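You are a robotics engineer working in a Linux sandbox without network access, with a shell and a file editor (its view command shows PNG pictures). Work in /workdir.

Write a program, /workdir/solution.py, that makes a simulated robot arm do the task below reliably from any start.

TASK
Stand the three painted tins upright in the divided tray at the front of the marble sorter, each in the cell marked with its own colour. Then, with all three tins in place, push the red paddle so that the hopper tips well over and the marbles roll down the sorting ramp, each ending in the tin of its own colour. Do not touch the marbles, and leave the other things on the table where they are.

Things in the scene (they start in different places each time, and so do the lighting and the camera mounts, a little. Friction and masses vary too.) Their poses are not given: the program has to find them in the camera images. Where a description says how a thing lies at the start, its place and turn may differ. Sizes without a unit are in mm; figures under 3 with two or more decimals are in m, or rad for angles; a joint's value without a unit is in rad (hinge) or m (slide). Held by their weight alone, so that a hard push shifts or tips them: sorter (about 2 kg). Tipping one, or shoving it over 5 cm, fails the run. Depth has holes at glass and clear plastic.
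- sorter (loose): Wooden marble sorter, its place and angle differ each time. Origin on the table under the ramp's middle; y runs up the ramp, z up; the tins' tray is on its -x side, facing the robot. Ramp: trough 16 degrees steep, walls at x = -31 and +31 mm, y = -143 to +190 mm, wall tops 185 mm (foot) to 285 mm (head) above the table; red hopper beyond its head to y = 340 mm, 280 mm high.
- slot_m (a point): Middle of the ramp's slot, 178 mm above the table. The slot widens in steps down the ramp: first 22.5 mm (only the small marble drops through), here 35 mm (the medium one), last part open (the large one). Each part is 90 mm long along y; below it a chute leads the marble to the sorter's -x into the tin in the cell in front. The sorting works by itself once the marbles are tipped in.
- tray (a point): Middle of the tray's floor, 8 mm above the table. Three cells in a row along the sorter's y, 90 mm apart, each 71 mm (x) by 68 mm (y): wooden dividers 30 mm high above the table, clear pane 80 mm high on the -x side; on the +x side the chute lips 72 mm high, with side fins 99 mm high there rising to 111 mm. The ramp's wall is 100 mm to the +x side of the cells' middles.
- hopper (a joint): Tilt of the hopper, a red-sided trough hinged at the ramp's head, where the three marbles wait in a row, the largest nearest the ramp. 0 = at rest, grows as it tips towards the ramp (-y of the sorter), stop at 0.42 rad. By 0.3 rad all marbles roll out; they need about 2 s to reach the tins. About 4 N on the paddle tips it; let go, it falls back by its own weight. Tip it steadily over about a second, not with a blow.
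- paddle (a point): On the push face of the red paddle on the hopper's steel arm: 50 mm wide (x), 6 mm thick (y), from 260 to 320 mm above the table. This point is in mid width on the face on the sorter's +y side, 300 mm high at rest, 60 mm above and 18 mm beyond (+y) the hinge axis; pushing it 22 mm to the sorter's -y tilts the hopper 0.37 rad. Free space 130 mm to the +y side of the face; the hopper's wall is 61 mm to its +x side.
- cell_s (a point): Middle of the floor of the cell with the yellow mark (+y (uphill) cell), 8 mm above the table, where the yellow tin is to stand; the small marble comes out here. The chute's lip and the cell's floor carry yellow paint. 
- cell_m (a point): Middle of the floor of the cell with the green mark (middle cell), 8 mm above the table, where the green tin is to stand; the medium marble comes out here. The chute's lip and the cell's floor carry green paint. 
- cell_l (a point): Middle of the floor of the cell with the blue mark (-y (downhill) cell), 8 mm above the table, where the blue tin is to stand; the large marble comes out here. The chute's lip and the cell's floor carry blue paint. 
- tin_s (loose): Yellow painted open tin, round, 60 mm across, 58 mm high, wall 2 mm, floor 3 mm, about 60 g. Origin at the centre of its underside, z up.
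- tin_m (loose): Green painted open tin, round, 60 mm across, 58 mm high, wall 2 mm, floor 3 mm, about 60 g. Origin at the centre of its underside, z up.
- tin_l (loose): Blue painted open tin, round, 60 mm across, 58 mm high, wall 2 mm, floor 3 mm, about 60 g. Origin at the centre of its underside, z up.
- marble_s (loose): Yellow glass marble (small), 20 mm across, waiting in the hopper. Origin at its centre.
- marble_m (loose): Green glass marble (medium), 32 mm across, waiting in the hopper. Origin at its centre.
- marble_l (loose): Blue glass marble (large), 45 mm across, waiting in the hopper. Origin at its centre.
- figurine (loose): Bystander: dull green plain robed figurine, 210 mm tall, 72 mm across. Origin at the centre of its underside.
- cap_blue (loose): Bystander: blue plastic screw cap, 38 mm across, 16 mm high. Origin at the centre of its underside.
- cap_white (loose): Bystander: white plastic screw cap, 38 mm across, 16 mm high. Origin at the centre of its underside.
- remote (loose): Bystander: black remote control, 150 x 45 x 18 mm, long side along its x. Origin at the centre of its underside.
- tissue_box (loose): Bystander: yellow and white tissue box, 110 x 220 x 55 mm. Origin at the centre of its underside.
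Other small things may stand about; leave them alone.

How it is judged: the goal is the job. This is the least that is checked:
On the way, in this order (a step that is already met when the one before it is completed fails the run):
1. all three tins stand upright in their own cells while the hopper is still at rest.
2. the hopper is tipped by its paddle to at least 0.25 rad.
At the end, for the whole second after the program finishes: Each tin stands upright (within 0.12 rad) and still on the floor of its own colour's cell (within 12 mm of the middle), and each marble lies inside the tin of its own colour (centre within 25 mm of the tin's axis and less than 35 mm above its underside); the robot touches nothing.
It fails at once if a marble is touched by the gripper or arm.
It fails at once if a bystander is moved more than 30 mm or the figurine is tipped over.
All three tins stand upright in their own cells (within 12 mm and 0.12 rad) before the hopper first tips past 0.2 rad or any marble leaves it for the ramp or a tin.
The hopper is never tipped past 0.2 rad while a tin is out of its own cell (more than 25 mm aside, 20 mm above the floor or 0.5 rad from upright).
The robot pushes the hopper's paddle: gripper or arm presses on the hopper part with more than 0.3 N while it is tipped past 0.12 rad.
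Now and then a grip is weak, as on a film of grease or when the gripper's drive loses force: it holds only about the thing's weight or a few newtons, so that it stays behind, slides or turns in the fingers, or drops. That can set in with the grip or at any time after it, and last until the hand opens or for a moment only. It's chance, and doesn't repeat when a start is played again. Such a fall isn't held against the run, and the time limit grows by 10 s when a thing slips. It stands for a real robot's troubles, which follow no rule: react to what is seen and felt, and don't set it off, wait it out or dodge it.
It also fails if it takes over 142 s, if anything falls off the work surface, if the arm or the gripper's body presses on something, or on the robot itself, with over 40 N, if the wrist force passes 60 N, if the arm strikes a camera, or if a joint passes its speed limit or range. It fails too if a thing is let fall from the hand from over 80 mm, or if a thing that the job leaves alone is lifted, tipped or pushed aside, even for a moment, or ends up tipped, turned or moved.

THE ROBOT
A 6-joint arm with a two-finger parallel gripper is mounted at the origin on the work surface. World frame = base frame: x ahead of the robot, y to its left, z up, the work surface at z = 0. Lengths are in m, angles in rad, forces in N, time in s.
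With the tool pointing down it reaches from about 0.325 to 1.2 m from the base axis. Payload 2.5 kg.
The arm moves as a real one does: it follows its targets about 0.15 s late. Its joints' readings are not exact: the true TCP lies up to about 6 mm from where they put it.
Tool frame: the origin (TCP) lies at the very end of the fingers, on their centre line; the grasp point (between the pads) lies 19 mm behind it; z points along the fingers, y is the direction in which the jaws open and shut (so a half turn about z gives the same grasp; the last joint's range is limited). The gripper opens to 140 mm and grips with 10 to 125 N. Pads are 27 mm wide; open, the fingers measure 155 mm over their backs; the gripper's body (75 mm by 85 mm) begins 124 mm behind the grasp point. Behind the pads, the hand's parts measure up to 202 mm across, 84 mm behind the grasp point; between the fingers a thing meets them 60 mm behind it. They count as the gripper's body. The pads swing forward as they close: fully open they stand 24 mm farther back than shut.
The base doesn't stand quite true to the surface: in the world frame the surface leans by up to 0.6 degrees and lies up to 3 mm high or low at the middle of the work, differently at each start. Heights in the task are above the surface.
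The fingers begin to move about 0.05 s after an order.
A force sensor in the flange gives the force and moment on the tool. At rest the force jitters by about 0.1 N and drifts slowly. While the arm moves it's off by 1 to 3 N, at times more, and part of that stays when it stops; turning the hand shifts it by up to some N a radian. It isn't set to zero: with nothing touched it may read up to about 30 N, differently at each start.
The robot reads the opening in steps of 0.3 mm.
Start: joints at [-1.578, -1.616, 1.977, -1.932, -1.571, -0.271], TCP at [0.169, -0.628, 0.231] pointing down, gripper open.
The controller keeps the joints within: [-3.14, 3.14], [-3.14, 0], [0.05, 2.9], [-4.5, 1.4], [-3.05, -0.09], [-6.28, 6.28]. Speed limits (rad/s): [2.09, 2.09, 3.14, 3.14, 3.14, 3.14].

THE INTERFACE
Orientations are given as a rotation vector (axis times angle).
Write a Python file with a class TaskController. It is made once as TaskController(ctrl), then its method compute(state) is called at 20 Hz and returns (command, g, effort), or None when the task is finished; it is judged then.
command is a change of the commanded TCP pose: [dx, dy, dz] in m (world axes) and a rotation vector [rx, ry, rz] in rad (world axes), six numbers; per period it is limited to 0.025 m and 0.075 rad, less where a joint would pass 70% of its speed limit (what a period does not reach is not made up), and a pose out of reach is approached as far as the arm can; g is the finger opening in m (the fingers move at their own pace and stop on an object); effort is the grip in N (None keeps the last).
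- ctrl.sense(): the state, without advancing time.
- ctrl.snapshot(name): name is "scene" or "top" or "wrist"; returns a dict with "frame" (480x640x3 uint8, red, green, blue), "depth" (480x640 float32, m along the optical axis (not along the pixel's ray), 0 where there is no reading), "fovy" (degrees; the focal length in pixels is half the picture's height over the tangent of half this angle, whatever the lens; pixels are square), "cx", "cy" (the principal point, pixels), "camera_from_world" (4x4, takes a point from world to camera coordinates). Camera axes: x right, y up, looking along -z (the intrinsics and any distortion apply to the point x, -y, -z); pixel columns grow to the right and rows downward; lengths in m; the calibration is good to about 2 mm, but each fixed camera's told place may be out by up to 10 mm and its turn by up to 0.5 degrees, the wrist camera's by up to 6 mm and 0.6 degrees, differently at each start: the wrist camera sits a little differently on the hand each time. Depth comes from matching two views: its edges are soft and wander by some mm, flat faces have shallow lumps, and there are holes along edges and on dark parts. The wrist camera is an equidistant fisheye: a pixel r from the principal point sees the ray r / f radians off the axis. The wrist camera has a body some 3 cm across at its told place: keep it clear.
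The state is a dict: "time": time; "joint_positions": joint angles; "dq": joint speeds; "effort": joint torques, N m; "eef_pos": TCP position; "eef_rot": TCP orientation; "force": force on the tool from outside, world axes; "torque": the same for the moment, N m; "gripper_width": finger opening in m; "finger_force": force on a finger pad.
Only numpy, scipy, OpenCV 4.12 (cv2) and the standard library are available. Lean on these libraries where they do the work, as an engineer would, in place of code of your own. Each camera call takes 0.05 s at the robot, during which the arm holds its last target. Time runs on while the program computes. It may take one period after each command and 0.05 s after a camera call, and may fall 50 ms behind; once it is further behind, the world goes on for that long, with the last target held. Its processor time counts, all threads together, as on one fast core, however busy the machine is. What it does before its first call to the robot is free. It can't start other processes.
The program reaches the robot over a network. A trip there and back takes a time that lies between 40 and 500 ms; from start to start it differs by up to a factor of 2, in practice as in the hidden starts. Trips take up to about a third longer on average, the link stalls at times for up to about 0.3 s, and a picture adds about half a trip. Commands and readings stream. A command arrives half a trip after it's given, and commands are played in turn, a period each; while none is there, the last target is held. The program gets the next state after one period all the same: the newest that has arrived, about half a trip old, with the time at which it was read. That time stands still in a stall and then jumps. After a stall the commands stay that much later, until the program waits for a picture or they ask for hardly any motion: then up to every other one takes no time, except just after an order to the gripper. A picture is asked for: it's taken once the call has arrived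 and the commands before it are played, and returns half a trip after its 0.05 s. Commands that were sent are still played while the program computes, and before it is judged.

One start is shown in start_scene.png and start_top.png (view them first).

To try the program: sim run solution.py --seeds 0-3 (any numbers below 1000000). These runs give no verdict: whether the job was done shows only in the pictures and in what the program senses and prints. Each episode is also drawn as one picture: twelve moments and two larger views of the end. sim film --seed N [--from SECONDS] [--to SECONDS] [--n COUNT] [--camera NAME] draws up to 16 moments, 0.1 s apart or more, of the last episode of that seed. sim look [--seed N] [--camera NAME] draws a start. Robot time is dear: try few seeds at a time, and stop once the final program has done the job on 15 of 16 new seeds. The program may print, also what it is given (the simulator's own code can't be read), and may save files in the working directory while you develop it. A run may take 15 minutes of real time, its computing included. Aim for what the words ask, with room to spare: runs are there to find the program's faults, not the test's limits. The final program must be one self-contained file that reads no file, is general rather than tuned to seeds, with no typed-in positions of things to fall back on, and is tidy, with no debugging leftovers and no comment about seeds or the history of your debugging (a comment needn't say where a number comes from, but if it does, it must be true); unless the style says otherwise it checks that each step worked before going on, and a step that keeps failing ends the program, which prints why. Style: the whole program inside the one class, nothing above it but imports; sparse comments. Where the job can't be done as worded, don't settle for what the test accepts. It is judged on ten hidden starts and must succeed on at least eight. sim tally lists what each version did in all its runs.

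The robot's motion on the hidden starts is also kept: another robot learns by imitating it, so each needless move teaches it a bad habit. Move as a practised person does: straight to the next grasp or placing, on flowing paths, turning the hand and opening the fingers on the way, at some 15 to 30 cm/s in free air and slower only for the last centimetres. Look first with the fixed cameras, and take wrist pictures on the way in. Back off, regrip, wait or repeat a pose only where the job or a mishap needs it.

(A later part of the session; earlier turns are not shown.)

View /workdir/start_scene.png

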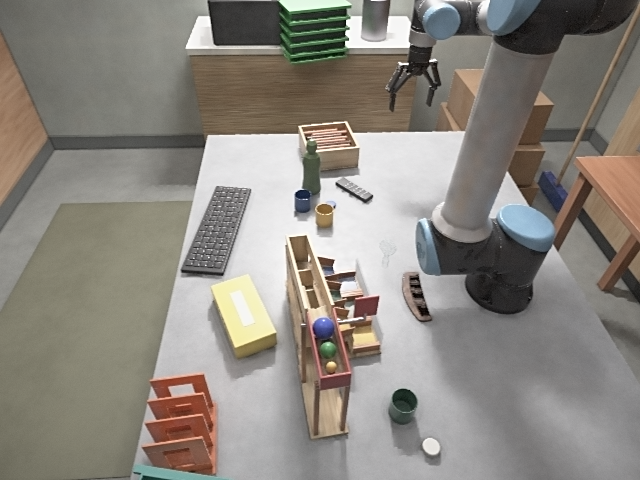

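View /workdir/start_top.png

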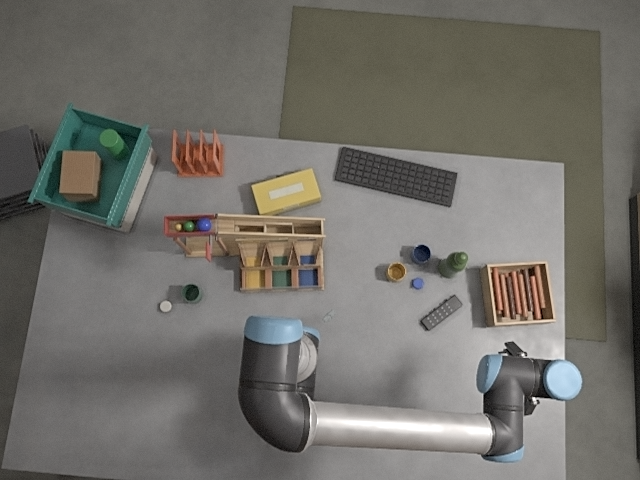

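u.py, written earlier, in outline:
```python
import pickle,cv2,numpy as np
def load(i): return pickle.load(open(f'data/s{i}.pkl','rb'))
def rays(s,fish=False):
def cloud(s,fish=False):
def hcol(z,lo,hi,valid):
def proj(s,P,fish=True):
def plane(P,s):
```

```bash
cd /workdir; cat > solution.py <<'E'
from itertools import product
from types import SimpleNamespace

import cv2
import numpy as np
from scipy import ndimage
from scipy.optimize import least_squares
from scipy.spatial import cKDTree
from scipy.spatial.transform import Rotation


class TaskController:
    """Stands each tin in its cell of the marble sorter, then tips the hopper.

    A hand pose is (x, y, z, yaw, pitch): yaw is the heading of the hand's camera side and
    pitch its lean towards that side. A tin is its centre and the axis out of its opening.
    The tray frame has the sorter's axes and lies on the table under the middle cell.
    """

    class Failure(Exception):
        pass

    DT = 0.05
    UP = np.array([0.0, 0.0, 1.0])
    FAST, NEAR, SLOW, TURN = 0.28, 0.16, 0.07, 1.1
    OPEN, GRIP = 0.08, 25.0
    MARGIN = 0.025
    MIN_REACH = 0.33
    TRIES = 5

    HUES = {"yellow": (30, 56), "green": (115, 168), "blue": (212, 245), "red": (-20, 12)}
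    CELL_Y = {"yellow": 0.09, "green": 0.0, "blue": -0.09}
    MARBLE_RADIUS = {"yellow": 0.010, "green": 0.016, "blue": 0.0225}
    TIN_RADIUS, TIN_HALF = 0.030, 0.029
    FLOOR_Z, DIVIDER_Z, BACK_X = 0.008, 0.030, 0.0355
    PADDLE = np.array([0.039, 0.208, 0.300])
    STROKE = 0.0225
    # Boxes in the tray frame: x, y and z ranges.
    SORTER = np.array([
        [-45, 36, -140, 140, -20, 9],       # floor
        [-36, 36, -135, -124, 0, 30],       # dividers
        [-36, 36, -56, -34, 0, 30],
        [-36, 36, 34, 56, 0, 30],
        [-36, 36, 124, 135, 0, 30],
        [-40, -36, -135, 135, 0, 80],       # pane
        [36, 100, -137, 137, 0, 105],       # chutes
        [98, 168, -146, -30, 0, 220],       # ramp
        [98, 168, -30, 80, 0, 253],
        [92, 170, 80, 345, 0, 285],         # ramp's head and hopper
        [14, 64, 198, 208, 235, 320],       # paddle
        [30, 100, 184, 198, 232, 248],      # axle
    ]).reshape(-1, 3, 2) / 1000

    def __init__(self, ctrl):
        self.ctrl = ctrl
        self.state = None
        self.pose = None
        self.opening = None
        self.rays = {}
        self.camera_in_hand = None
        self.mount_error = np.zeros(3)
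        self.tray = None
        self.tray_measured = False
        self.clutter = None
        self.tins = {}
        self.homes = {}
        self.placed = set()
        self.tries = dict.fromkeys(self.CELL_Y, 0)
        self.script = self.run()

    def compute(self, state):
        self.state = state
        try:
            return next(self.script, None)
        except self.Failure as why:
            print(f"Stopped: {why}")
            return None

    # ---- The job ----

    def run(self):
        side = Rotation.from_rotvec(self.state["eef_rot"]).apply([1, 0, 0])
        self.pose = np.r_[self.state["eef_pos"], np.arctan2(side[1], side[0]), 0.0]
        self.opening = self.state["gripper_width"]
        self.survey()
        for _ in range(self.TRIES):
            while len(self.placed) < len(self.CELL_Y):
                yield from self.move_tin(self.next_tin())
            yield from self.go_behind_paddle()
            view = self.look("wrist")
            self.check_cells(view)
            if len(self.placed) == len(self.CELL_Y):
                yield from self.tip_hopper(view)
                print("Done: each marble lies in the tin of its colour.")
                return
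        raise self.Failure("the tins do not stay in their cells")

    def next_tin(self):
        waiting = [c for c in self.CELL_Y if c not in self.placed]
        in_tray = [c for c in waiting if self.sorter_distance(self.tins[c].centre) < 0.04]
        return min(in_tray or waiting,
                   key=lambda c: np.linalg.norm(self.tins[c].centre - self.pose[:3]))

    def move_tin(self, colour):
        self.tries[colour] += 1
        if self.tries[colour] > 2 * self.TRIES:
            raise self.Failure(f"the {colour} tin could not be brought to its cell")
        hold = yield from self.pick(colour)
        if hold is None:
            return
        if self.fits_cell(hold):
            released = yield from self.place(colour, hold)
        else:
            released = yield from self.set_down(colour, hold)
        if not released:
            print(f"The {colour} tin slipped from the hand.")
            self.opening = self.OPEN
            yield from self.search(colour)

    def pick(self, colour):
        """Grips the tin and returns how it lies in the hand, or None if it needs a new approach."""
        expected = self.tins[colour]
        grasp = self.choose_grasp(colour)
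        self.opening = self.OPEN
        yield from self.travel(self.backed_off(grasp, 0.08))
        tin = self.find_tin(self.look("wrist"), colour, expected)
        if tin is None:
            print(f"The {colour} tin is not where it was.")
            yield from self.search(colour)
            return None
        shift = tin.centre - expected.centre
        if sum(self.tries.values()) == 1 and np.linalg.norm(shift) < 0.04:
            self.shift_survey(shift)
        self.note_tin(colour, tin)
        if colour in self.placed or np.linalg.norm(shift) > 0.04 or tin.axis @ expected.axis < 0.97:
            return None
        grasp[:3] += shift
        hover = self.pose
        path = self.spline([self.backed_off(grasp, 0.055), self.backed_off(grasp, 0.012), grasp],
                           [self.NEAR, self.NEAR, self.SLOW])
        if not (yield from self.follow(path, self.bump_guard())):
            print(f"The fingers met something at the {colour} tin.")
            yield from self.follow(self.spline([hover], [self.NEAR]))
            return None
        yield from self.wait(0.1)
        self.opening = 0.0
        yield from self.wait(0.3)
        return self.in_hand(tin, self.hand_frame(grasp))

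    def place(self, colour, hold):
        """Carries the tin to its cell. Returns False if it is lost on the way."""
        def over_cell(height, aside=0.0):
            spot = [aside, self.CELL_Y[colour], self.FLOOR_Z + self.TIN_HALF + height]
            return self.holding_pose(hold, self.apply(self.tray, spot), self.tray_yaw())

        if not (yield from self.travel(over_cell(0.115, -0.005), colour, hold)):
            return False
        for _ in range(3):
            view = self.look("wrist")
            hold = self.measure_hold(view, colour, hold)
            if hold is None:
                return False
            self.measure_tray(view)
            if not self.fits_cell(hold):
                print(f"The {colour} tin has turned in the fingers.")
                return (yield from self.set_down(colour, hold))
            hover, bump = self.pose, self.bump_guard()
            path = self.spline([over_cell(0.105), over_cell(0.02), over_cell(0.0005)],
                               [self.NEAR, self.NEAR, self.SLOW])
            if (yield from self.follow(path, lambda: bump() or self.hand_empty())):
                yield from self.release(colour, hold)
                self.placed.add(colour)
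                return True
            if self.hand_empty():
                return False
            print(f"The {colour} tin caught on the way into its cell.")
            yield from self.follow(self.spline([hover], [self.NEAR]))
        raise self.Failure(f"the {colour} tin does not go into its cell")

    def set_down(self, colour, hold):
        """Stands a badly held tin where it first stood, to be gripped afresh."""
        options = [self.holding_pose(hold, self.homes[colour], self.tray_yaw() + turn)
                   for turn in np.arange(-1.75, 4.2, 0.25)]
        goal = self.best_pose(options, [0.0] * len(options), colour)
        if not (yield from self.travel(goal + [0, 0, 0.07, 0, 0], colour, hold)):
            return False
        hold = self.measure_hold(self.look("wrist"), colour, hold)
        if hold is None:
            return False
        goal = self.holding_pose(hold, self.homes[colour] + 0.002 * self.UP, goal[3])
        path = self.spline([goal + [0, 0, 0.02, 0, 0], goal], [self.NEAR, self.SLOW])
        yield from self.follow(path, self.bump_guard())
        yield from self.release(colour, hold)
        return True

    def release(self, colour, hold):
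        yield from self.wait(0.15)
        self.opening = self.OPEN
        yield from self.wait(0.15)
        hand = self.hand_frame(self.pose)
        self.tins[colour] = self.tin(self.apply(hand, hold.centre), hand[:3, :3] @ hold.axis)

    def search(self, colour):
        """Finds a lost tin: from where the hand is, from higher up, then with the top camera."""
        for attempt in range(4):
            if attempt:
                spot = self.tins[colour].centre
                if attempt > 1:
                    spot = self.spot_tin(self.look("top"), colour)
                if spot is None:
                    spot = self.homes[colour]
                yield from self.travel(np.r_[spot[:2], 0.36, self.tray_yaw(), 0.0])
            tin = self.find_tin(self.look("wrist"), colour)
            if tin is not None:
                self.note_tin(colour, tin)
                return
        raise self.Failure(f"the {colour} tin is nowhere to be seen")

    def go_behind_paddle(self):
        yield from self.travel(self.push_pose(self.PADDLE, -0.035), shut=True)

    def tip_hopper(self, view):
        for extra in (0.0, 0.002, 0.004):
            paddle = self.measure_paddle(view)
            touch, tipped = (self.push_pose(paddle, d) for d in (-0.002, self.STROKE + extra))
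            path = self.spline([touch, tipped], [0.1, 0.022])
            yield from self.follow(path, self.bump_guard(14.0))
            yield from self.wait(1.5)
            yield from self.follow(self.spline([touch, self.push_pose(paddle, -0.035)], [0.04, 0.1]))
            for _ in range(2):
                view = self.look("wrist")
                missing = [c for c in self.CELL_Y if not self.holds_marble(view, c)]
                if not missing:
                    return
                yield from self.wait(1.0)
            self.check_cells(view)
            if len(self.placed) < len(self.CELL_Y):
                raise self.Failure("a tin was knocked out of place after the push")
            print(f"No marble seen in: {', '.join(missing)}.")
        raise self.Failure("not all marbles reached their tins")

    # ---- Seeing ----

    def look(self, name):
        shot = self.ctrl.snapshot(name)
        self.state = self.ctrl.sense()
        focal = 240 / np.tan(np.radians(shot["fovy"]) / 2)
        if name not in self.rays:
            row, col = np.mgrid[:480, :640]
            x, y = (col - shot["cx"]) / focal, (row - shot["cy"]) / focal
            angle = np.hypot(x, y) + 1e-9
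            scale = np.tan(angle) / angle if name == "wrist" else 1.0
            self.rays[name] = np.dstack([x * scale, -y * scale, -np.ones_like(x)]).astype(np.float32)
        view = SimpleNamespace(camera=np.linalg.inv(shot["camera_from_world"]), focal=focal,
                               principal=(shot["cx"], shot["cy"]), fisheye=name == "wrist",
                               frame=shot["frame"], depth=shot["depth"])
        if name == "wrist":
            if self.camera_in_hand is None:
                self.camera_in_hand = np.linalg.inv(self.hand_frame(self.pose)) @ view.camera
                self.calibrate_mount(view)
            view.hand = view.camera @ np.linalg.inv(self.camera_in_hand)
            view.camera[:3, 3] += view.hand[:3, :3] @ self.mount_error
        view.rays = cv2.transform(self.rays[name], view.camera[:3, :3])
        view.points = view.rays * view.depth[..., None] + view.camera[:3, 3].astype(np.float32)
        # Readings smeared across an edge show as very steep depth.
        jump = cv2.morphologyEx(view.depth, cv2.MORPH_GRADIENT, np.ones((3, 3), np.uint8))
        view.solid = (view.depth > 0) & (jump < view.depth * 12 / focal)

        table = (view.solid & (np.abs(view.points[..., 2]) < 0.02))[::6, ::6]
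        if table.sum() < 100:
            raise self.Failure(f"the {name} camera does not see the table")
        white = np.median(view.frame[::6, ::6][table], axis=0)
        balanced = cv2.transform(cv2.blur(view.frame, (3, 3)).astype(np.float32), np.diag(1 / white))
        view.hsv = cv2.cvtColor(balanced, cv2.COLOR_RGB2HSV)
        ground = view.points[::6, ::6][table].astype(float)
        basis, keep = np.c_[ground[:, :2], np.ones(len(ground))], slice(None)
        for _ in range(5):
            view.table = np.linalg.lstsq(basis[keep], ground[keep, 2], rcond=None)[0]
            error = np.abs(basis @ view.table - ground[:, 2])
            keep = error < 2.5 * np.median(error)
        return view

    def project(self, view, points):
        local = self.apply(np.linalg.inv(view.camera), points) * [1, -1, -1]
        flat = local[..., :2] / local[..., 2:]
        if view.fisheye:
            radius = np.linalg.norm(flat, axis=-1, keepdims=True) + 1e-9
            flat *= np.arctan(radius) / radius
        return flat * view.focal + view.principal

    def tint(self, view, colour):
        low, high = self.HUES[colour]
        hue = view.hsv[..., 0]
        return view.hsv[..., 1] * (((hue > low) & (hue < high)) | (hue > low + 360))

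    def calibrate_mount(self, view):
        """Finds the wrist camera's offset from the outline of the fully open fingertips."""
        inner, outer, half, tip = 0.070, 0.0775, 0.0135, -0.024
        edges = []
        for s in (-1, 1):
            edges += [([half, s * inner, tip], [-half, s * inner, tip], [0, -s, 0]),
                      ([half, s * inner, tip], [half, s * outer, tip], [1, 0, 0]),
                      ([-half, s * inner, tip], [-half, s * inner, tip - 0.03], [-0.7, -0.7 * s, 0])]
        outline = np.vstack([np.linspace(a, b, 12)[1:-1] for a, b, _ in edges])
        outward = 0.0008 * np.repeat([n for _, _, n in edges], 10, axis=0)
        grey = cv2.GaussianBlur(view.frame.mean(axis=2), (0, 0), 0.8)
        hand = self.hand_frame(self.pose)

        def brightness(points):
            pixels = self.project(view, self.apply(hand, points))
            return ndimage.map_coordinates(grey, [pixels[..., 1], pixels[..., 0]], order=1)

        for step, count in ((0.0012, 7), (0.0003, 4)):
            grid = self.mount_error + step * np.array(list(product(range(-count, count + 1), repeat=3)))
            points = outline - grid[:, None]
            contrast = brightness(points + outward) - brightness(points - outward)
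            self.mount_error = grid[np.tanh(contrast / 30).sum(axis=1).argmax()]

    def blobs(self, view, colour, height, hidden=False):
        """Yields centre, area and elongation of the low patches of a colour within reach."""
        tint = self.tint(view, colour) * ~np.asarray(hidden)
        labels, _ = ndimage.label(cv2.morphologyEx(np.uint8(tint > 0.06), cv2.MORPH_OPEN, np.ones((3, 3))))
        for label, box in enumerate(ndimage.find_objects(labels), 1):
            inside = labels[box] == label
            if not 40 < inside.sum() < 2000:
                continue
            inside &= tint[box] > 0.45 * np.percentile(tint[box][inside], 80)
            levels = view.points[box][inside & (view.depth[box] > 0), 2]
            if len(levels) == 0 or not -0.04 < np.median(levels) < 0.07:
                continue
            rays = view.rays[box][inside]
            points = view.camera[:3, 3] + rays * (height - view.camera[2, 3]) / rays[:, 2:]
            centre = points.mean(axis=0)
            narrow, wide = 4 * np.sqrt(np.abs(np.linalg.eigvalsh(np.cov(points[:, :2].T))))
            if 0.25 < np.hypot(*centre[:2]) < 1.1:
                yield centre, narrow, wide

    def spot_sorter(self, view):
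        squares = {c: [b[0] for b in self.blobs(view, c, self.FLOOR_Z) if b[1] > 0.04]
                   for c in ("green", "blue")}
        yellow = self.tint(view, "yellow")
        best, best_error = None, 0.025
        for green, blue in product(squares["green"], squares["blue"]):
            along = green - blue
            error = abs(np.linalg.norm(along) - 0.09)
            if error > best_error:
                continue
            frame = self.frame(Rotation.from_euler("z", np.arctan2(-along[0], along[1])),
                               (green + blue) / 2 + 0.045 * along / np.linalg.norm(along)
                               - self.FLOOR_Z * self.UP)
            marks = self.project(view, self.apply(frame, [[0, 0.09, self.FLOOR_Z], [0.131, 0.26, 0.26]]))
            cell, hopper = (np.s_[v - 5:v + 6, u - 5:u + 6] for u, v in marks.astype(int))
            raised = (view.points[hopper][..., 2] > 0.15) & (view.depth[hopper] > 0)
            if raised.any() and (yellow[cell] > 0.15).any():
                best, best_error = frame, error
        return best

    def spot_tin(self, view, colour):
        hidden = np.zeros(view.depth.shape, np.uint8)
        for box in self.SORTER:
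            corners = self.apply(self.tray, list(product(*(box + [-0.005, 0.005]))))
            cv2.fillConvexPoly(hidden, cv2.convexHull(self.project(view, corners).astype(np.int32)), 1)
        found = [(abs(narrow - 0.06) + abs(wide - 0.064), centre)
                 for centre, narrow, wide in self.blobs(view, colour, self.TIN_HALF, hidden > 0)
                 if narrow > 0.03 and 0.05 < wide < 0.1]
        return min(found, key=lambda f: f[0])[1] if found else None

    def survey(self):
        for _ in range(3):
            top = self.look("top")
            self.tray = self.spot_sorter(top)
            if self.tray is not None:
                self.homes = {c: self.spot_tin(top, c) for c in self.CELL_Y}
                if all(home is not None for home in self.homes.values()):
                    break
        else:
            raise self.Failure("the top camera does not show the sorter and all three tins")
        self.tins = {c: self.tin(home, self.UP) for c, home in self.homes.items()}

        points = np.vstack([v.points[v.solid & (v.points[..., 2] > 0.045) & (v.points[..., 2] < 0.45)]
                            for v in (top, self.look("scene"))])
        reach = np.hypot(points[:, 0], points[:, 1])
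        own_hand = ((np.linalg.norm(points[:, :2] - self.pose[:2], axis=1) < 0.18)
                    & (points[:, 2] > self.pose[2] - 0.03))
        cubes = np.round(points[(reach > 0.32) & (reach < 1.0) & ~own_hand] / 0.012).astype(int)
        _, first = np.unique(cubes @ [1 << 20, 1 << 10, 1], return_index=True)
        points = cubes[first] * 0.012
        known = np.min([self.sorter_distance(points)]
                       + [self.tin_distance(t, points) for t in self.tins.values()], axis=0)
        self.clutter = cKDTree(points[known > 0.03])
        self.look("wrist")

    def shift_survey(self, shift):
        """Takes the top camera's offset, as seen at the first tin, out of what it located."""
        self.tray[:3, 3] += shift
        self.homes = {c: home + shift for c, home in self.homes.items()}
        self.tins = {c: self.tin(home, self.UP) for c, home in self.homes.items()}

    def measure_tray(self, view):
        """Fits the dividers, the cell floors and the wall under the chutes to the wrist depth."""
        cloud = view.points[view.solid & (view.points[..., 2] < 0.09)][::2]
        normal = np.r_[-view.table[:2], 1.0]
        lean = Rotation.align_vectors([normal], [self.UP])[0]

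        def frame(p):
            return self.frame(lean * Rotation.from_euler("z", p[2]),
                              np.r_[p[:2], view.table @ np.r_[p[:2], 1.0]])

        def misfit(p, tops, floors, wall):
            back = np.linalg.inv(frame(p))
            off_top, off_floor = (np.abs((self.apply(back, q)[:, 1] + 0.045) % 0.09 - 0.045)
                                  for q in (tops, floors))
            return np.r_[np.maximum(0.0355 - off_top, 0), np.maximum(off_floor - 0.0325, 0),
                         self.apply(back, wall)[:, 0] - self.BACK_X]

        p = np.r_[self.tray[:2, 3], np.arctan2(self.tray[1, 0], self.tray[0, 0])]
        for slack, loss in ((0.03, "soft_l1"), (0.005, "cauchy")):
            x, y, z = self.apply(np.linalg.inv(frame(p)), cloud).T
            near = np.abs(y) < 0.135
            for colour in self.placed:
                near &= np.hypot(x, y - self.CELL_Y[colour]) > 0.034
            level = near & (np.abs(x + 0.005) < 0.025)
            parts = (cloud[level & (np.abs(z - self.DIVIDER_Z) < 0.002)],
                     cloud[level & (np.abs(z - self.FLOOR_Z) < 0.002)],
                     cloud[near & (np.abs(z - 0.05) < 0.014) & (np.abs(x - self.BACK_X) < slack)])
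            if min(len(parts[0]), len(parts[2])) < 60:
                break
            fit = least_squares(misfit, p, args=parts, loss=loss, f_scale=0.001,
                                x_scale=[1, 1, 10], max_nfev=20)
            p = fit.x
        else:
            if np.mean(np.abs(fit.fun) < 0.002) > 0.8:
                self.tray, self.tray_measured = frame(p), True
        if not self.tray_measured:
            raise self.Failure("the wrist camera does not find the tray")

    def fit_tin(self, view, points, guess, tilt=True):
        """Fits the tin's shell to depth points; the result's `score` is the share that lie on it."""
        points = points[::max(1, len(points) // 500)].astype(float)
        sight = view.camera[:3, 3] - points
        across = np.linalg.svd(guess.axis[None])[2][1:]

        def pose(p):
            axis = guess.axis + p[3:] @ across if tilt else guess.axis
            return guess.centre + p[:3], axis / np.linalg.norm(axis)

        def misfit(p):
            centre, axis = pose(p)
            along = (points - centre) @ axis
            radial = points - centre - along[:, None] * axis
            radius = np.linalg.norm(radial, axis=1)
            # Wall and floor are seen from inside or outside, depending on where the camera is.
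            wall = np.hypot(radius - 0.029 - 0.001 * np.sign(np.sum(radial * sight, axis=1)),
                            np.maximum(np.abs(along) - self.TIN_HALF, 0))
            floor = np.hypot(along + 0.0275 - 0.0015 * np.sign(sight @ axis),
                             np.maximum(radius - self.TIN_RADIUS, 0))
            return np.minimum(wall, floor)

        p = np.zeros(5 if tilt else 3)
        for scale in (0.005, 0.001):
            fit = least_squares(misfit, p, loss="cauchy", f_scale=scale, max_nfev=15,
                                x_scale=[1, 1, 1, 30, 30][:len(p)], ftol=1e-3)
            p = fit.x
        tin = self.tin(*pose(p))
        tin.score = np.mean(fit.fun < 0.002)
        return tin

    def find_tin(self, view, colour, expected=None):
        """Locates a tin that rests on the table or the tray, however it lies."""
        mask = view.solid & (self.tint(view, colour) > 0.08) & (view.points[..., 2] < 0.15)
        points = view.points[mask]
        height = points[:, 2] - points[:, :2] @ view.table[:2] - view.table[2]
        free = (height > 0.0015) & (self.apply(np.linalg.inv(view.hand), points)[:, 2] > 0.002)
        free &= self.sorter_distance(points) > (0.001 if self.tray_measured else 0.008)
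        points, raised = points[free], height[free] > 0.022
        seeds = points[raised]
        if expected is not None:
            seeds = seeds[np.linalg.norm(seeds - expected.centre, axis=1) < 0.075]
        if len(seeds) < 30:
            return None
        seeds = seeds[::max(1, len(seeds) // 300)]
        tree = cKDTree(seeds)
        densest = seeds[tree.query_ball_point(seeds, 0.04, return_length=True).argmax()]
        middle = seeds[tree.query_ball_point(densest, 0.06)].mean(axis=0)
        points = points[np.linalg.norm(points - middle, axis=1) < 0.062]
        low, high = np.percentile(points, [2, 98], axis=0)
        centre = np.r_[(low[:2] + high[:2]) / 2, high[2] - 0.026]

        upright = self.fit_tin(view, points, self.tin(centre, self.UP), tilt=False)
        if upright.score > 0.8:
            return upright
        axes = [self.UP, -self.UP] + [np.array([np.cos(a), np.sin(a), 0]) for a in np.arange(8) * np.pi / 4]
        best = max((self.fit_tin(view, points[::2], self.tin(centre, a)) for a in axes), key=lambda t: t.score)
        return best if best.score > 0.6 else None

    def measure_hold(self, view, colour, hold):
        """Returns how the tin now lies in the hand, or None if it is gone."""
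        guess = self.tin(self.apply(view.hand, hold.centre), view.hand[:3, :3] @ hold.axis)
        points = view.points[view.solid & (view.depth < 0.3) & (self.tint(view, colour) > 0.08)]
        between = np.abs(self.apply(np.linalg.inv(view.hand), points)[:, 1]) < 0.028
        points = points[between & (np.linalg.norm(points - guess.centre, axis=1) < 0.07)]
        if self.hand_empty() or len(points) < 200:
            return None
        tin = self.fit_tin(view, points, guess)
        if tin.score < 0.7:
            turns = Rotation.from_rotvec(np.outer([0, -0.5, 0.5, -1, 1, -1.5, 1.5], view.hand[:3, 1]))
            tin = max((self.fit_tin(view, points, self.tin(guess.centre - 0.015 * self.UP, axis))
                       for axis in turns.apply(guess.axis)), key=lambda t: t.score)
        return self.in_hand(tin, view.hand) if tin.score > 0.5 else hold

    def note_tin(self, colour, tin):
        self.tins[colour] = tin
        x, y, z = self.apply(np.linalg.inv(self.tray), tin.centre)
        seated = (np.hypot(x, y - self.CELL_Y[colour]) < 0.009 and tin.axis[2] > np.cos(0.1)
                  and abs(z - self.FLOOR_Z - self.TIN_HALF) < 0.006)
        (self.placed.add if seated else self.placed.discard)(colour)

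    def check_cells(self, view):
        for colour in list(self.placed):
            tin = self.find_tin(view, colour, self.tins[colour])
            if tin is None:
                self.placed.discard(colour)
            else:
                self.note_tin(colour, tin)
            if colour not in self.placed:
                print(f"The {colour} tin is not seen standing in its cell.")

    def measure_paddle(self, view):
        points = self.apply(np.linalg.inv(self.tray), view.points[(view.depth > 0) & (self.tint(view, "red") > 0.25)])
        face = points[np.all(np.abs(points - self.PADDLE) < [0.035, 0.012, 0.012], axis=1)]
        if len(face) < 30:
            raise self.Failure("the paddle is not seen at rest")
        return np.array([np.mean(np.percentile(face[:, 0], [3, 97])), np.median(face[:, 1]), self.PADDLE[2]])

    def holds_marble(self, view, colour):
        offset = view.points[view.solid & (self.tint(view, colour) > 0.08)] - self.tins[colour].centre
        above_floor = offset[:, 2] + self.TIN_HALF - 0.003
        radius = self.MARBLE_RADIUS[colour]
        return np.sum((np.hypot(offset[:, 0], offset[:, 1]) < 0.024)
                      & (above_floor > radius) & (above_floor < 2 * radius + 0.005)) > 20

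    # ---- Geometry ----

    @staticmethod
    def tin(centre, axis):
        return SimpleNamespace(centre=np.array(centre, float), axis=np.array(axis, float))

    @staticmethod
    def frame(rotation, origin):
        matrix = np.eye(4)
        matrix[:3, :3], matrix[:3, 3] = rotation.as_matrix(), origin
        return matrix

    @staticmethod
    def apply(frame, points):
        return np.asarray(points) @ frame[:3, :3].T + frame[:3, 3]

    @staticmethod
    def rotation(pose):
        angles = np.concatenate([pose[..., 3:], np.full_like(pose[..., :1], np.pi)], axis=-1)
        return Rotation.from_euler("ZYX", angles)

    def hand_frame(self, pose):
        return self.frame(self.rotation(pose), pose[:3])

    def in_hand(self, tin, hand):
        return self.tin(self.apply(np.linalg.inv(hand), tin.centre), tin.axis @ hand[:3, :3])

    def tray_yaw(self):
        """The yaw with the jaws along the row of cells and the camera away from the ramp."""
        return np.arctan2(self.tray[1, 0], self.tray[0, 0]) - np.pi

    def backed_off(self, pose, distance):
        return np.r_[pose[:3] - distance * self.rotation(pose).apply(self.UP), pose[3:]]

    @staticmethod
    def upright_pitch(hold):
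        return np.arctan2(-hold.axis[0], -hold.axis[2])

    def fits_cell(self, hold):
        return -0.15 < self.upright_pitch(hold) < 0.35

    def holding_pose(self, hold, centre, yaw):
        """The pose that holds the tin upright at `centre`, or on its side if it is upside down."""
        pitch = self.upright_pitch(hold)
        if abs(pitch) > 1.6:
            pitch -= np.sign(pitch) * np.pi / 2
        pose = np.r_[centre, yaw, np.clip(pitch, -1.1, 1.1)]
        pose[:3] -= self.rotation(pose).apply(hold.centre)
        return pose

    def push_pose(self, paddle, depth):
        finger = 0.0075
        return np.r_[self.apply(self.tray, paddle + [0, finger - depth, 0]), self.tray_yaw(), 0.0]

    def sorter_distance(self, points):
        local = self.apply(np.linalg.inv(self.tray), points).astype(np.float32)
        nearest = np.inf
        for box in self.SORTER.astype(np.float32):
            gap = np.abs(local - box.mean(axis=1)) - np.diff(box)[:, 0] / 2
            x, y, z = np.moveaxis(gap, -1, 0)
            outside = np.sqrt(np.maximum(x, 0) ** 2 + np.maximum(y, 0) ** 2 + np.maximum(z, 0) ** 2)
            nearest = np.minimum(nearest, outside + np.minimum(np.maximum(np.maximum(x, y), z), 0))
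        return nearest

    def tin_distance(self, tin, points):
        offset = points - tin.centre
        along = offset @ tin.axis
        radius = np.sqrt(np.maximum(np.einsum("...i,...i", offset, offset) - along ** 2, 0))
        return np.maximum(radius - self.TIN_RADIUS, np.abs(along) - self.TIN_HALF)

    def hand_points(self, opening, hold):
        jaw = opening / 2
        # Rings of (half-size in x, half-size in y, distance behind the fingertips).
        rings = [(0.0135, jaw + 0.008, z) for z in (0.003, 0.03, 0.06)]
        rings += [(0.02, jaw + 0.032, z) for z in (0.075, 0.1)]
        rings += [(0.02, 0.07, z) for z in (0.125, 0.15)]
        rings += [(0.0375, 0.0425, z) for z in (0.145, 0.175, 0.205)]
        points = [(x * i, y * j, -z) for x, y, z in rings for i, j in product((-1, 1), (-1, 0, 1))
                  if j or z > 0.06]
        points += product((0.06, 0.098), (-0.05, -0.017, 0.017, 0.05), (-0.208, -0.245))
        circle = np.array([(np.cos(a), np.sin(a), 0) for a in np.arange(10) * np.pi / 5])
        points = [np.array(points)] + [0.048 * circle - z * self.UP for z in (0.235, 0.265, 0.295)]
        if hold is not None:
            across = np.linalg.svd(hold.axis[None])[2][1:]
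            points += [hold.centre + self.TIN_RADIUS * circle[:, :2] @ across + h * self.TIN_HALF * hold.axis
                       for h in (-1, 0, 1)]
        return np.vstack(points)

    def clearance(self, poses, opening, ignore=None, hold=None):
        """For each pose, the gap between the scene and the hand, the wrist and any held tin."""
        turned = self.rotation(poses).as_matrix()
        points = poses[:, None, :3] + self.hand_points(opening, hold) @ turned.transpose(0, 2, 1)
        wrist = poses[:, :3] - 0.36 * turned[:, :, 2]
        reach = np.hypot(wrist[:, 0], wrist[:, 1])
        heading = np.arctan2(wrist[:, 1], wrist[:, 0]) - np.arcsin(np.minimum(0.174 / reach, 1))
        out = np.c_[np.cos(heading), np.sin(heading), np.zeros(len(poses))]
        left = np.cross(self.UP, out)
        housings = np.stack([wrist - a * out - b * left - 0.04 * self.UP for a, b in
                             ((0, 0), (0.06, 0), (0.12, 0), (0.12, 0.09), (0.12, 0.174))], axis=1)
        points = np.concatenate([points, housings], axis=1)
        gaps = [self.sorter_distance(points), self.clutter.query(points, distance_upper_bound=0.06)[0] - 0.006]
        gaps += [self.tin_distance(t, points) for c, t in self.tins.items() if c != ignore]
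        gap = np.min(gaps, axis=0)
        gap[:, -housings.shape[1]:] -= 0.035
        return np.minimum(gap.min(axis=1), reach - self.MIN_REACH + self.MARGIN)

    # ---- Planning ----

    def choose_grasp(self, colour):
        tin = self.tins[colour]
        tilt, heading = np.arccos(np.clip(tin.axis[2], -1, 1)), np.arctan2(tin.axis[1], tin.axis[0])
        yaws = self.tray_yaw() + np.arange(-1.75, 4.2, 0.25)
        if tilt < 0.15:
            angles = list(product(yaws, (0.0, 0.12, 0.24)))
        elif tilt > 2.8:
            angles = list(product(yaws, (-0.78, 0.78)))
        else:
            angles = list(product((heading - yaws[0] + np.array([0, np.pi])) % (2 * np.pi) + yaws[0],
                                  np.linspace(-0.8, 0.8, 17)))
        options, costs = [], []
        for yaw, pitch in angles:
            pose = np.r_[tin.centre, yaw, pitch]
            hold = self.in_hand(tin, self.hand_frame(pose))
            skew = abs(self.upright_pitch(hold))
            if self.fits_cell(hold):
                options.append(pose)
                costs.append(2 * skew)
            elif skew < 1.1 or tilt > 2.0:
                options.append(self.backed_off(pose, -0.012))
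                costs.append(2 + 2 * skew)
        return self.best_pose(options, costs, colour)

    def best_pose(self, options, costs, colour):
        """Picks the pose that best trades room around the hand against turning it."""
        options = np.array(options)
        room = np.min([self.clearance(np.array([self.backed_off(p, back) for p in options]), self.OPEN, colour)
                       for back in (0.0, 0.04, 0.08)], axis=0)
        turning = np.abs(options[:, 3] - self.tray_yaw()) + 0.5 * np.abs(options[:, 3] - self.pose[3])
        total = np.array(costs) + 0.4 * turning + 100 * np.maximum(0.035 - room, 0) + 100 * (room < 0.002)
        if room[total.argmin()] < 0:
            raise self.Failure(f"there is no room for the hand at the {colour} tin")
        return options[total.argmin()]

    def spline(self, waypoints, speeds, blend=0.3):
        """One pose per period from the present pose through the waypoints, with rounded corners."""
        knots = np.vstack([self.pose, *waypoints])
        legs = np.diff(knots, axis=0)
        durations = np.maximum(np.linalg.norm(legs[:, :3], axis=1) / speeds,
                               np.linalg.norm(legs[:, 3:], axis=1) / self.TURN)
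        times = np.r_[0, np.cumsum(durations + 1e-6)]
        ticks = np.arange(-blend, times[-1] + blend + self.DT, self.DT)
        window = np.hanning(round(blend / self.DT) + 2)[1:-1]
        return np.stack([np.convolve(np.interp(ticks, times, k), window / window.sum(), "valid")
                         for k in knots.T], axis=1)[2:]

    def route(self, goal, colour, hold):
        """The shortest of a family of arcs to the goal that keeps clear of everything."""
        start = self.pose
        lift = np.clip(0.125 - start[2], 0.0, 0.1)
        if hold is None:
            first = self.backed_off(start, lift)
        else:
            first = start + np.r_[lift * self.UP, 0, 0]
        side = np.cross(self.UP, goal[:3] - first[:3])
        side /= np.linalg.norm(side) + 1e-9
        bends = [[]] + [[(part, aside * side + rise * self.UP)] for part, aside, rise in
                        product((0.3, 0.7), (0, -0.06, 0.06, -0.13, 0.13), (0, 0.04, 0.1)) if aside or rise]
        bends += [[(a, aside * side + rise * self.UP), (b, aside * side + rise * self.UP)]
                  for (a, b), aside, rise in product(((0.2, 0.8), (0, 1)), (0, -0.1, 0.1), (0.04, 0.1, 0.17, 0.25))]
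        routes = [np.array([first] + [first + part * (goal - first) + np.r_[offset, 0, 0] for part, offset in bend]
                           + [goal]) for bend in bends]
        routes.sort(key=lambda r: np.linalg.norm(np.diff(r[:, :3], axis=0), axis=1).sum())

        opening = self.OPEN if hold is None else 2 * self.TIN_RADIUS
        ends = np.array([start, goal])
        at_ends = self.clearance(ends, opening, colour, hold)
        best, least = None, np.inf
        for waypoints in routes:
            path = self.spline(waypoints, self.FAST, blend=0.45)
            poses = path[::2]
            # Near a tight start or goal the margin shrinks to what is there.
            away = np.linalg.norm(poses[:, None, :2] - ends[:, :2], axis=2)
            needed = np.minimum(self.MARGIN, np.min(np.minimum(at_ends - 0.003, 0.01) + 0.25 * away, axis=1))
            shortfall = np.max(needed - self.clearance(poses, opening, colour, hold))
            if shortfall < least:
                best, least = path, shortfall
            if shortfall <= 0:
                break
        if least > 0.015:
            raise self.Failure("there is no free way for the hand")
        return best

    # ---- Moving ----

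    def travel(self, goal, colour=None, hold=None, shut=False):
        """Moves through free air. Returns False if the held tin is lost on the way."""
        path = self.route(goal, colour, hold)
        half = len(path) // 2
        for part in (path[:half], path[half:]):
            for i, pose in enumerate(part):
                yield self.step(pose)
                if hold is not None:
                    self.tins[colour] = self.tin(self.apply(self.hand_frame(pose), hold.centre), self.UP)
                    if self.hand_empty():
                        yield from self.brake(path, i if part is None else None)
                        return False
            if shut:
                self.opening = 0.0
        return True

    def follow(self, path, stop=None):
        for pose in path:
            if stop is not None and stop():
                return False
            yield self.step(pose)
        return True

    def wait(self, seconds):
        for _ in range(round(seconds / self.DT)):
            yield self.step(self.pose)

    def step(self, pose):
        turn = (self.rotation(pose) * self.rotation(self.pose).inv()).as_rotvec()
        command = np.r_[pose[:3] - self.pose[:3], turn]
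        self.pose = pose
        return command, self.opening, self.GRIP

    def bump_guard(self, limit=9.0):
        rest = np.array(self.state["force"])
        return lambda: np.linalg.norm(self.state["force"] - rest) > limit

    def hand_empty(self):
        return self.state["gripper_width"] < 0.04
E
python3 - <<'E'
s=open('/workdir/solution.py').read()
a=s.index("        half = len(path) // 2\n");b=s.index("    def follow(")
s=s[:a]+'''        for i, pose in enumerate(path):
            if hold is not None and self.hand_empty():
                self.tins[colour].centre = np.array(self.state["eef_pos"])
                yield from self.follow(path[i:i + 1] + np.outer([0, 0.7, 1.1, 1.3], pose - self.pose))
                return False
            if shut and i > len(path) // 2:
                self.opening = 0.0
            yield self.step(pose)
        return True

'''+s[b:]
open('/workdir/solution.py','w').write(s)
E
cat > off.py <<'E'
from u import *
import time,sys
from solution import *
class C:
    def __init__(s,d): s.d=d
    def snapshot(s,n): return s.d[n]
    def sense(s): return s.d['st']
def make(i):
    d=load(i);c=TaskController(C(d));c.state=d['st']
    side=Rotation.from_rotvec(c.state["eef_rot"]).apply([1,0,0]);c.pose=np.r_[c.state["eef_pos"],np.arctan2(side[1],side[0]),0.]
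    c.survey();return c,d
if __name__=='__main__':
  np.set_printoptions(precision=3,suppress=True,linewidth=200);ims=[];fi=[]
  for i in range(12):
    t=time.process_time();c,d=make(i);t=time.process_time()-t
    print(i,'t%.2f'%t,'tray',c.tray[:2,3],round(c.tray_yaw()+np.pi,3),'mount',c.mount_error*1000,c.clutter.n)
    for k in c.tins:
        t=time.process_time();g=c.choose_grasp(k);t=time.process_time()-t
        print('   ',k,c.homes[k][:2],c.apply(np.linalg.inv(c.tray),c.homes[k])[:2],'yaw %.2f pitch %.2f'%(g[3]-c.tray_yaw(),g[4]),c.clearance(g[None],.08,k),'t%.2f'%t)
    v=c.look('top');f=v.frame.copy()
    for p in c.project(v,c.clutter.data): cv2.circle(f,tuple(p.astype(int)),0,(255,0,255))
    for p in c.project(v,np.array(list(c.homes.values()))): cv2.circle(f,tuple(p.astype(int)),2,(255,0,0))
    for b in c.SORTER: cv2.polylines(f,[cv2.convexHull(c.project(v,c.apply(c.tray,list(product(*b)))).astype(np.int32))],True,(0,255,255))
    ims.append(f[120:380,100:580])
    v=c.look('wrist');f=cv2.resize(v.frame,None,fx=3,fy=3,interpolation=cv2.INTER_CUBIC)
    for s in(-1,1):
        q=c.project(v,c.apply(v.hand,[[-.0135,s*.07,-.06],[-.0135,s*.07,-.024],[.0135,s*.07,-.024],[.0135,s*.0775,-.024],[.0135,s*.0775,-.06]]))
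        cv2.polylines(f,[np.int32(q*3+1.5)],False,(255,0,0))
    fi.append(np.hstack([f[800:1100,480:720],f[800:1100,1360:1600]]))
  for n,I in(('a',ims),('b',fi)): cv2.imwrite(n+'.png',np.vstack([np.hstack(I[k:k+4]) for k in(0,4,8)])[...,::-1])
E
OMP_NUM_THREADS=1 python3 off.py
```

View /workdir/a.png

View /workdir/b.png

```text
0 t0.22 tray [0.442 0.008] -0.136 mount [ 3.6 -1.2  5.1] 2697
    yellow [ 0.408 -0.373] [ 0.018 -0.382] yaw 0.00 pitch 0.00 [0.109] t0.02
    green [0.471 0.27 ] [-0.006  0.264] yaw 0.00 pitch 0.24 [0.035] t0.02
    blue [ 0.573 -0.334] [ 0.177 -0.321] yaw -1.25 pitch 0.00 [0.035] t0.02
1 t0.18 tray [0.451 0.099] 0.154 mount [2.1 4.5 5.1] 2250
    yellow [ 0.48  -0.226] [-0.021 -0.326] yaw 0.00 pitch 0.00 [0.047] t0.02
    green [ 0.466 -0.378] [-0.058 -0.474] yaw -0.25 pitch 0.00 [0.035] t0.02
    blue [0.4   0.391] [-0.005  0.296] yaw -0.25 pitch 0.12 [0.047] t0.02
2 t0.15 tray [0.501 0.004] -0.095 mount [ 4.8 -0.6  2.4] 2357
    yellow [ 0.615 -0.243] [ 0.137 -0.235] yaw 1.00 pitch 0.00 [0.035] t0.02
    green [0.417 0.207] [-0.103  0.193] yaw 0.00 pitch 0.00 [0.049] t0.02
    blue [ 0.51  -0.381] [ 0.046 -0.383] yaw 0.00 pitch 0.24 [0.037] t0.02
3 t0.15 tray [0.512 0.006] 0.057 mount [0.6 0.  5.4] 3043
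    yellow [ 0.411 -0.336] [-0.121 -0.335] yaw 0.00 pitch 0.00 [0.061] t0.02
    green [0.514 0.277] [0.017 0.27 ] yaw -0.50 pitch 0.24 [0.039] t0.02
    blue [ 0.509 -0.224] [-0.016 -0.229] yaw 0.25 pitch 0.00 [0.038] t0.02
4 t0.15 tray [0.417 0.115] 0.056 mount [-0.9  0.  -0.6] 2936
    yellow [ 0.474 -0.186] [ 0.04  -0.303] yaw 0.00 pitch 0.00 [0.093] t0.02
    green [ 0.327 -0.292] [-0.113 -0.401] yaw 0.00 pitch 0.00 [0.106] t0.02
    blue [0.329 0.364] [-0.075  0.253] yaw 0.00 pitch 0.00 [0.051] t0.02
5 t0.13 tray [0.451 0.045] -0.049 mount [-4.5 -0.6  1.5] 2740
    yellow [ 0.575 -0.359] [ 0.145 -0.397] yaw -1.00 pitch 0.00 [0.035] t0.02
    green [0.409 0.338] [-0.056  0.291] yaw 0.00 pitch 0.00 [0.052] t0.02
    blue [ 0.35  -0.259] [-0.085 -0.308] yaw 0.00 pitch 0.00 [0.107] t0.02
6 t0.15 tray [0.47 0.02] -0.025 mount [ 0.6 -1.8  7.5] 3019
    yellow [ 0.491 -0.188] [ 0.026 -0.207] yaw 1.25 pitch 0.00 [0.039] t0.02
    green [ 0.492 -0.309] [ 0.031 -0.328] yaw 0.00 pitch 0.00 [0.043] t0.02
    blue [0.294 0.325] [-0.183  0.301] yaw 0.00 pitch 0.00 [0.134] t0.02
7 t0.16 tray [0.507 0.042] -0.058 mount [0.6 1.5 5.7] 2776
    yellow [0.438 0.247] [-0.081  0.201] yaw -0.25 pitch 0.00 [0.043] t0.02
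    green [ 0.505 -0.335] [ 0.021 -0.376] yaw 0.00 pitch 0.00 [0.057] t0.02
    blue [ 0.615 -0.277] [ 0.127 -0.312] yaw 0.00 pitch 0.00 [0.057] t0.02
8 t0.14 tray [ 0.466 -0.041] 0.109 mount [1.8 2.1 5.1] 2685
    yellow [ 0.389 -0.254] [-0.1   -0.203] yaw 0.00 pitch 0.00 [0.047] t0.02
    green [ 0.564 -0.398] [ 0.059 -0.366] yaw -1.50 pitch 0.12 [0.034] t0.02
    blue [0.386 0.296] [-0.042  0.343] yaw 0.00 pitch 0.00 [0.086] t0.02
9 t0.15 tray [0.521 0.029] 0.107 mount [-0.3 -2.1  5.1] 2414
    yellow [ 0.488 -0.243] [-0.062 -0.267] yaw 0.00 pitch 0.00 [0.046] t0.02
    green [0.336 0.359] [-0.149  0.348] yaw 0.00 pitch 0.00 [0.159] t0.02
    blue [ 0.475 -0.393] [-0.09  -0.415] yaw -0.50 pitch 0.00 [0.041] t0.02
10 t0.15 tray [0.462 0.027] -0.074 mount [3.6 4.2 0.3] 2691
    yellow [0.512 0.336] [0.027 0.312] yaw 0.00 pitch 0.12 [0.045] t0.02
    green [ 0.599 -0.331] [ 0.162 -0.347] yaw 0.00 pitch 0.00 [0.037] t0.02
    blue [ 0.329 -0.331] [-0.106 -0.366] yaw 0.00 pitch 0.00 [0.162] t0.02
11 t0.16 tray [ 0.441 -0.002] -0.127 mount [ 5.1 -2.1  1.5] 2770
    yellow [ 0.442 -0.204] [ 0.027 -0.2  ] yaw 1.25 pitch 0.00 [0.034] t0.02
    green [ 0.335 -0.414] [-0.052 -0.422] yaw 0.00 pitch 0.00 [0.131] t0.02
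    blue [0.311 0.329] [-0.171  0.312] yaw 0.00 pitch 0.00 [0.147] t0.02
```

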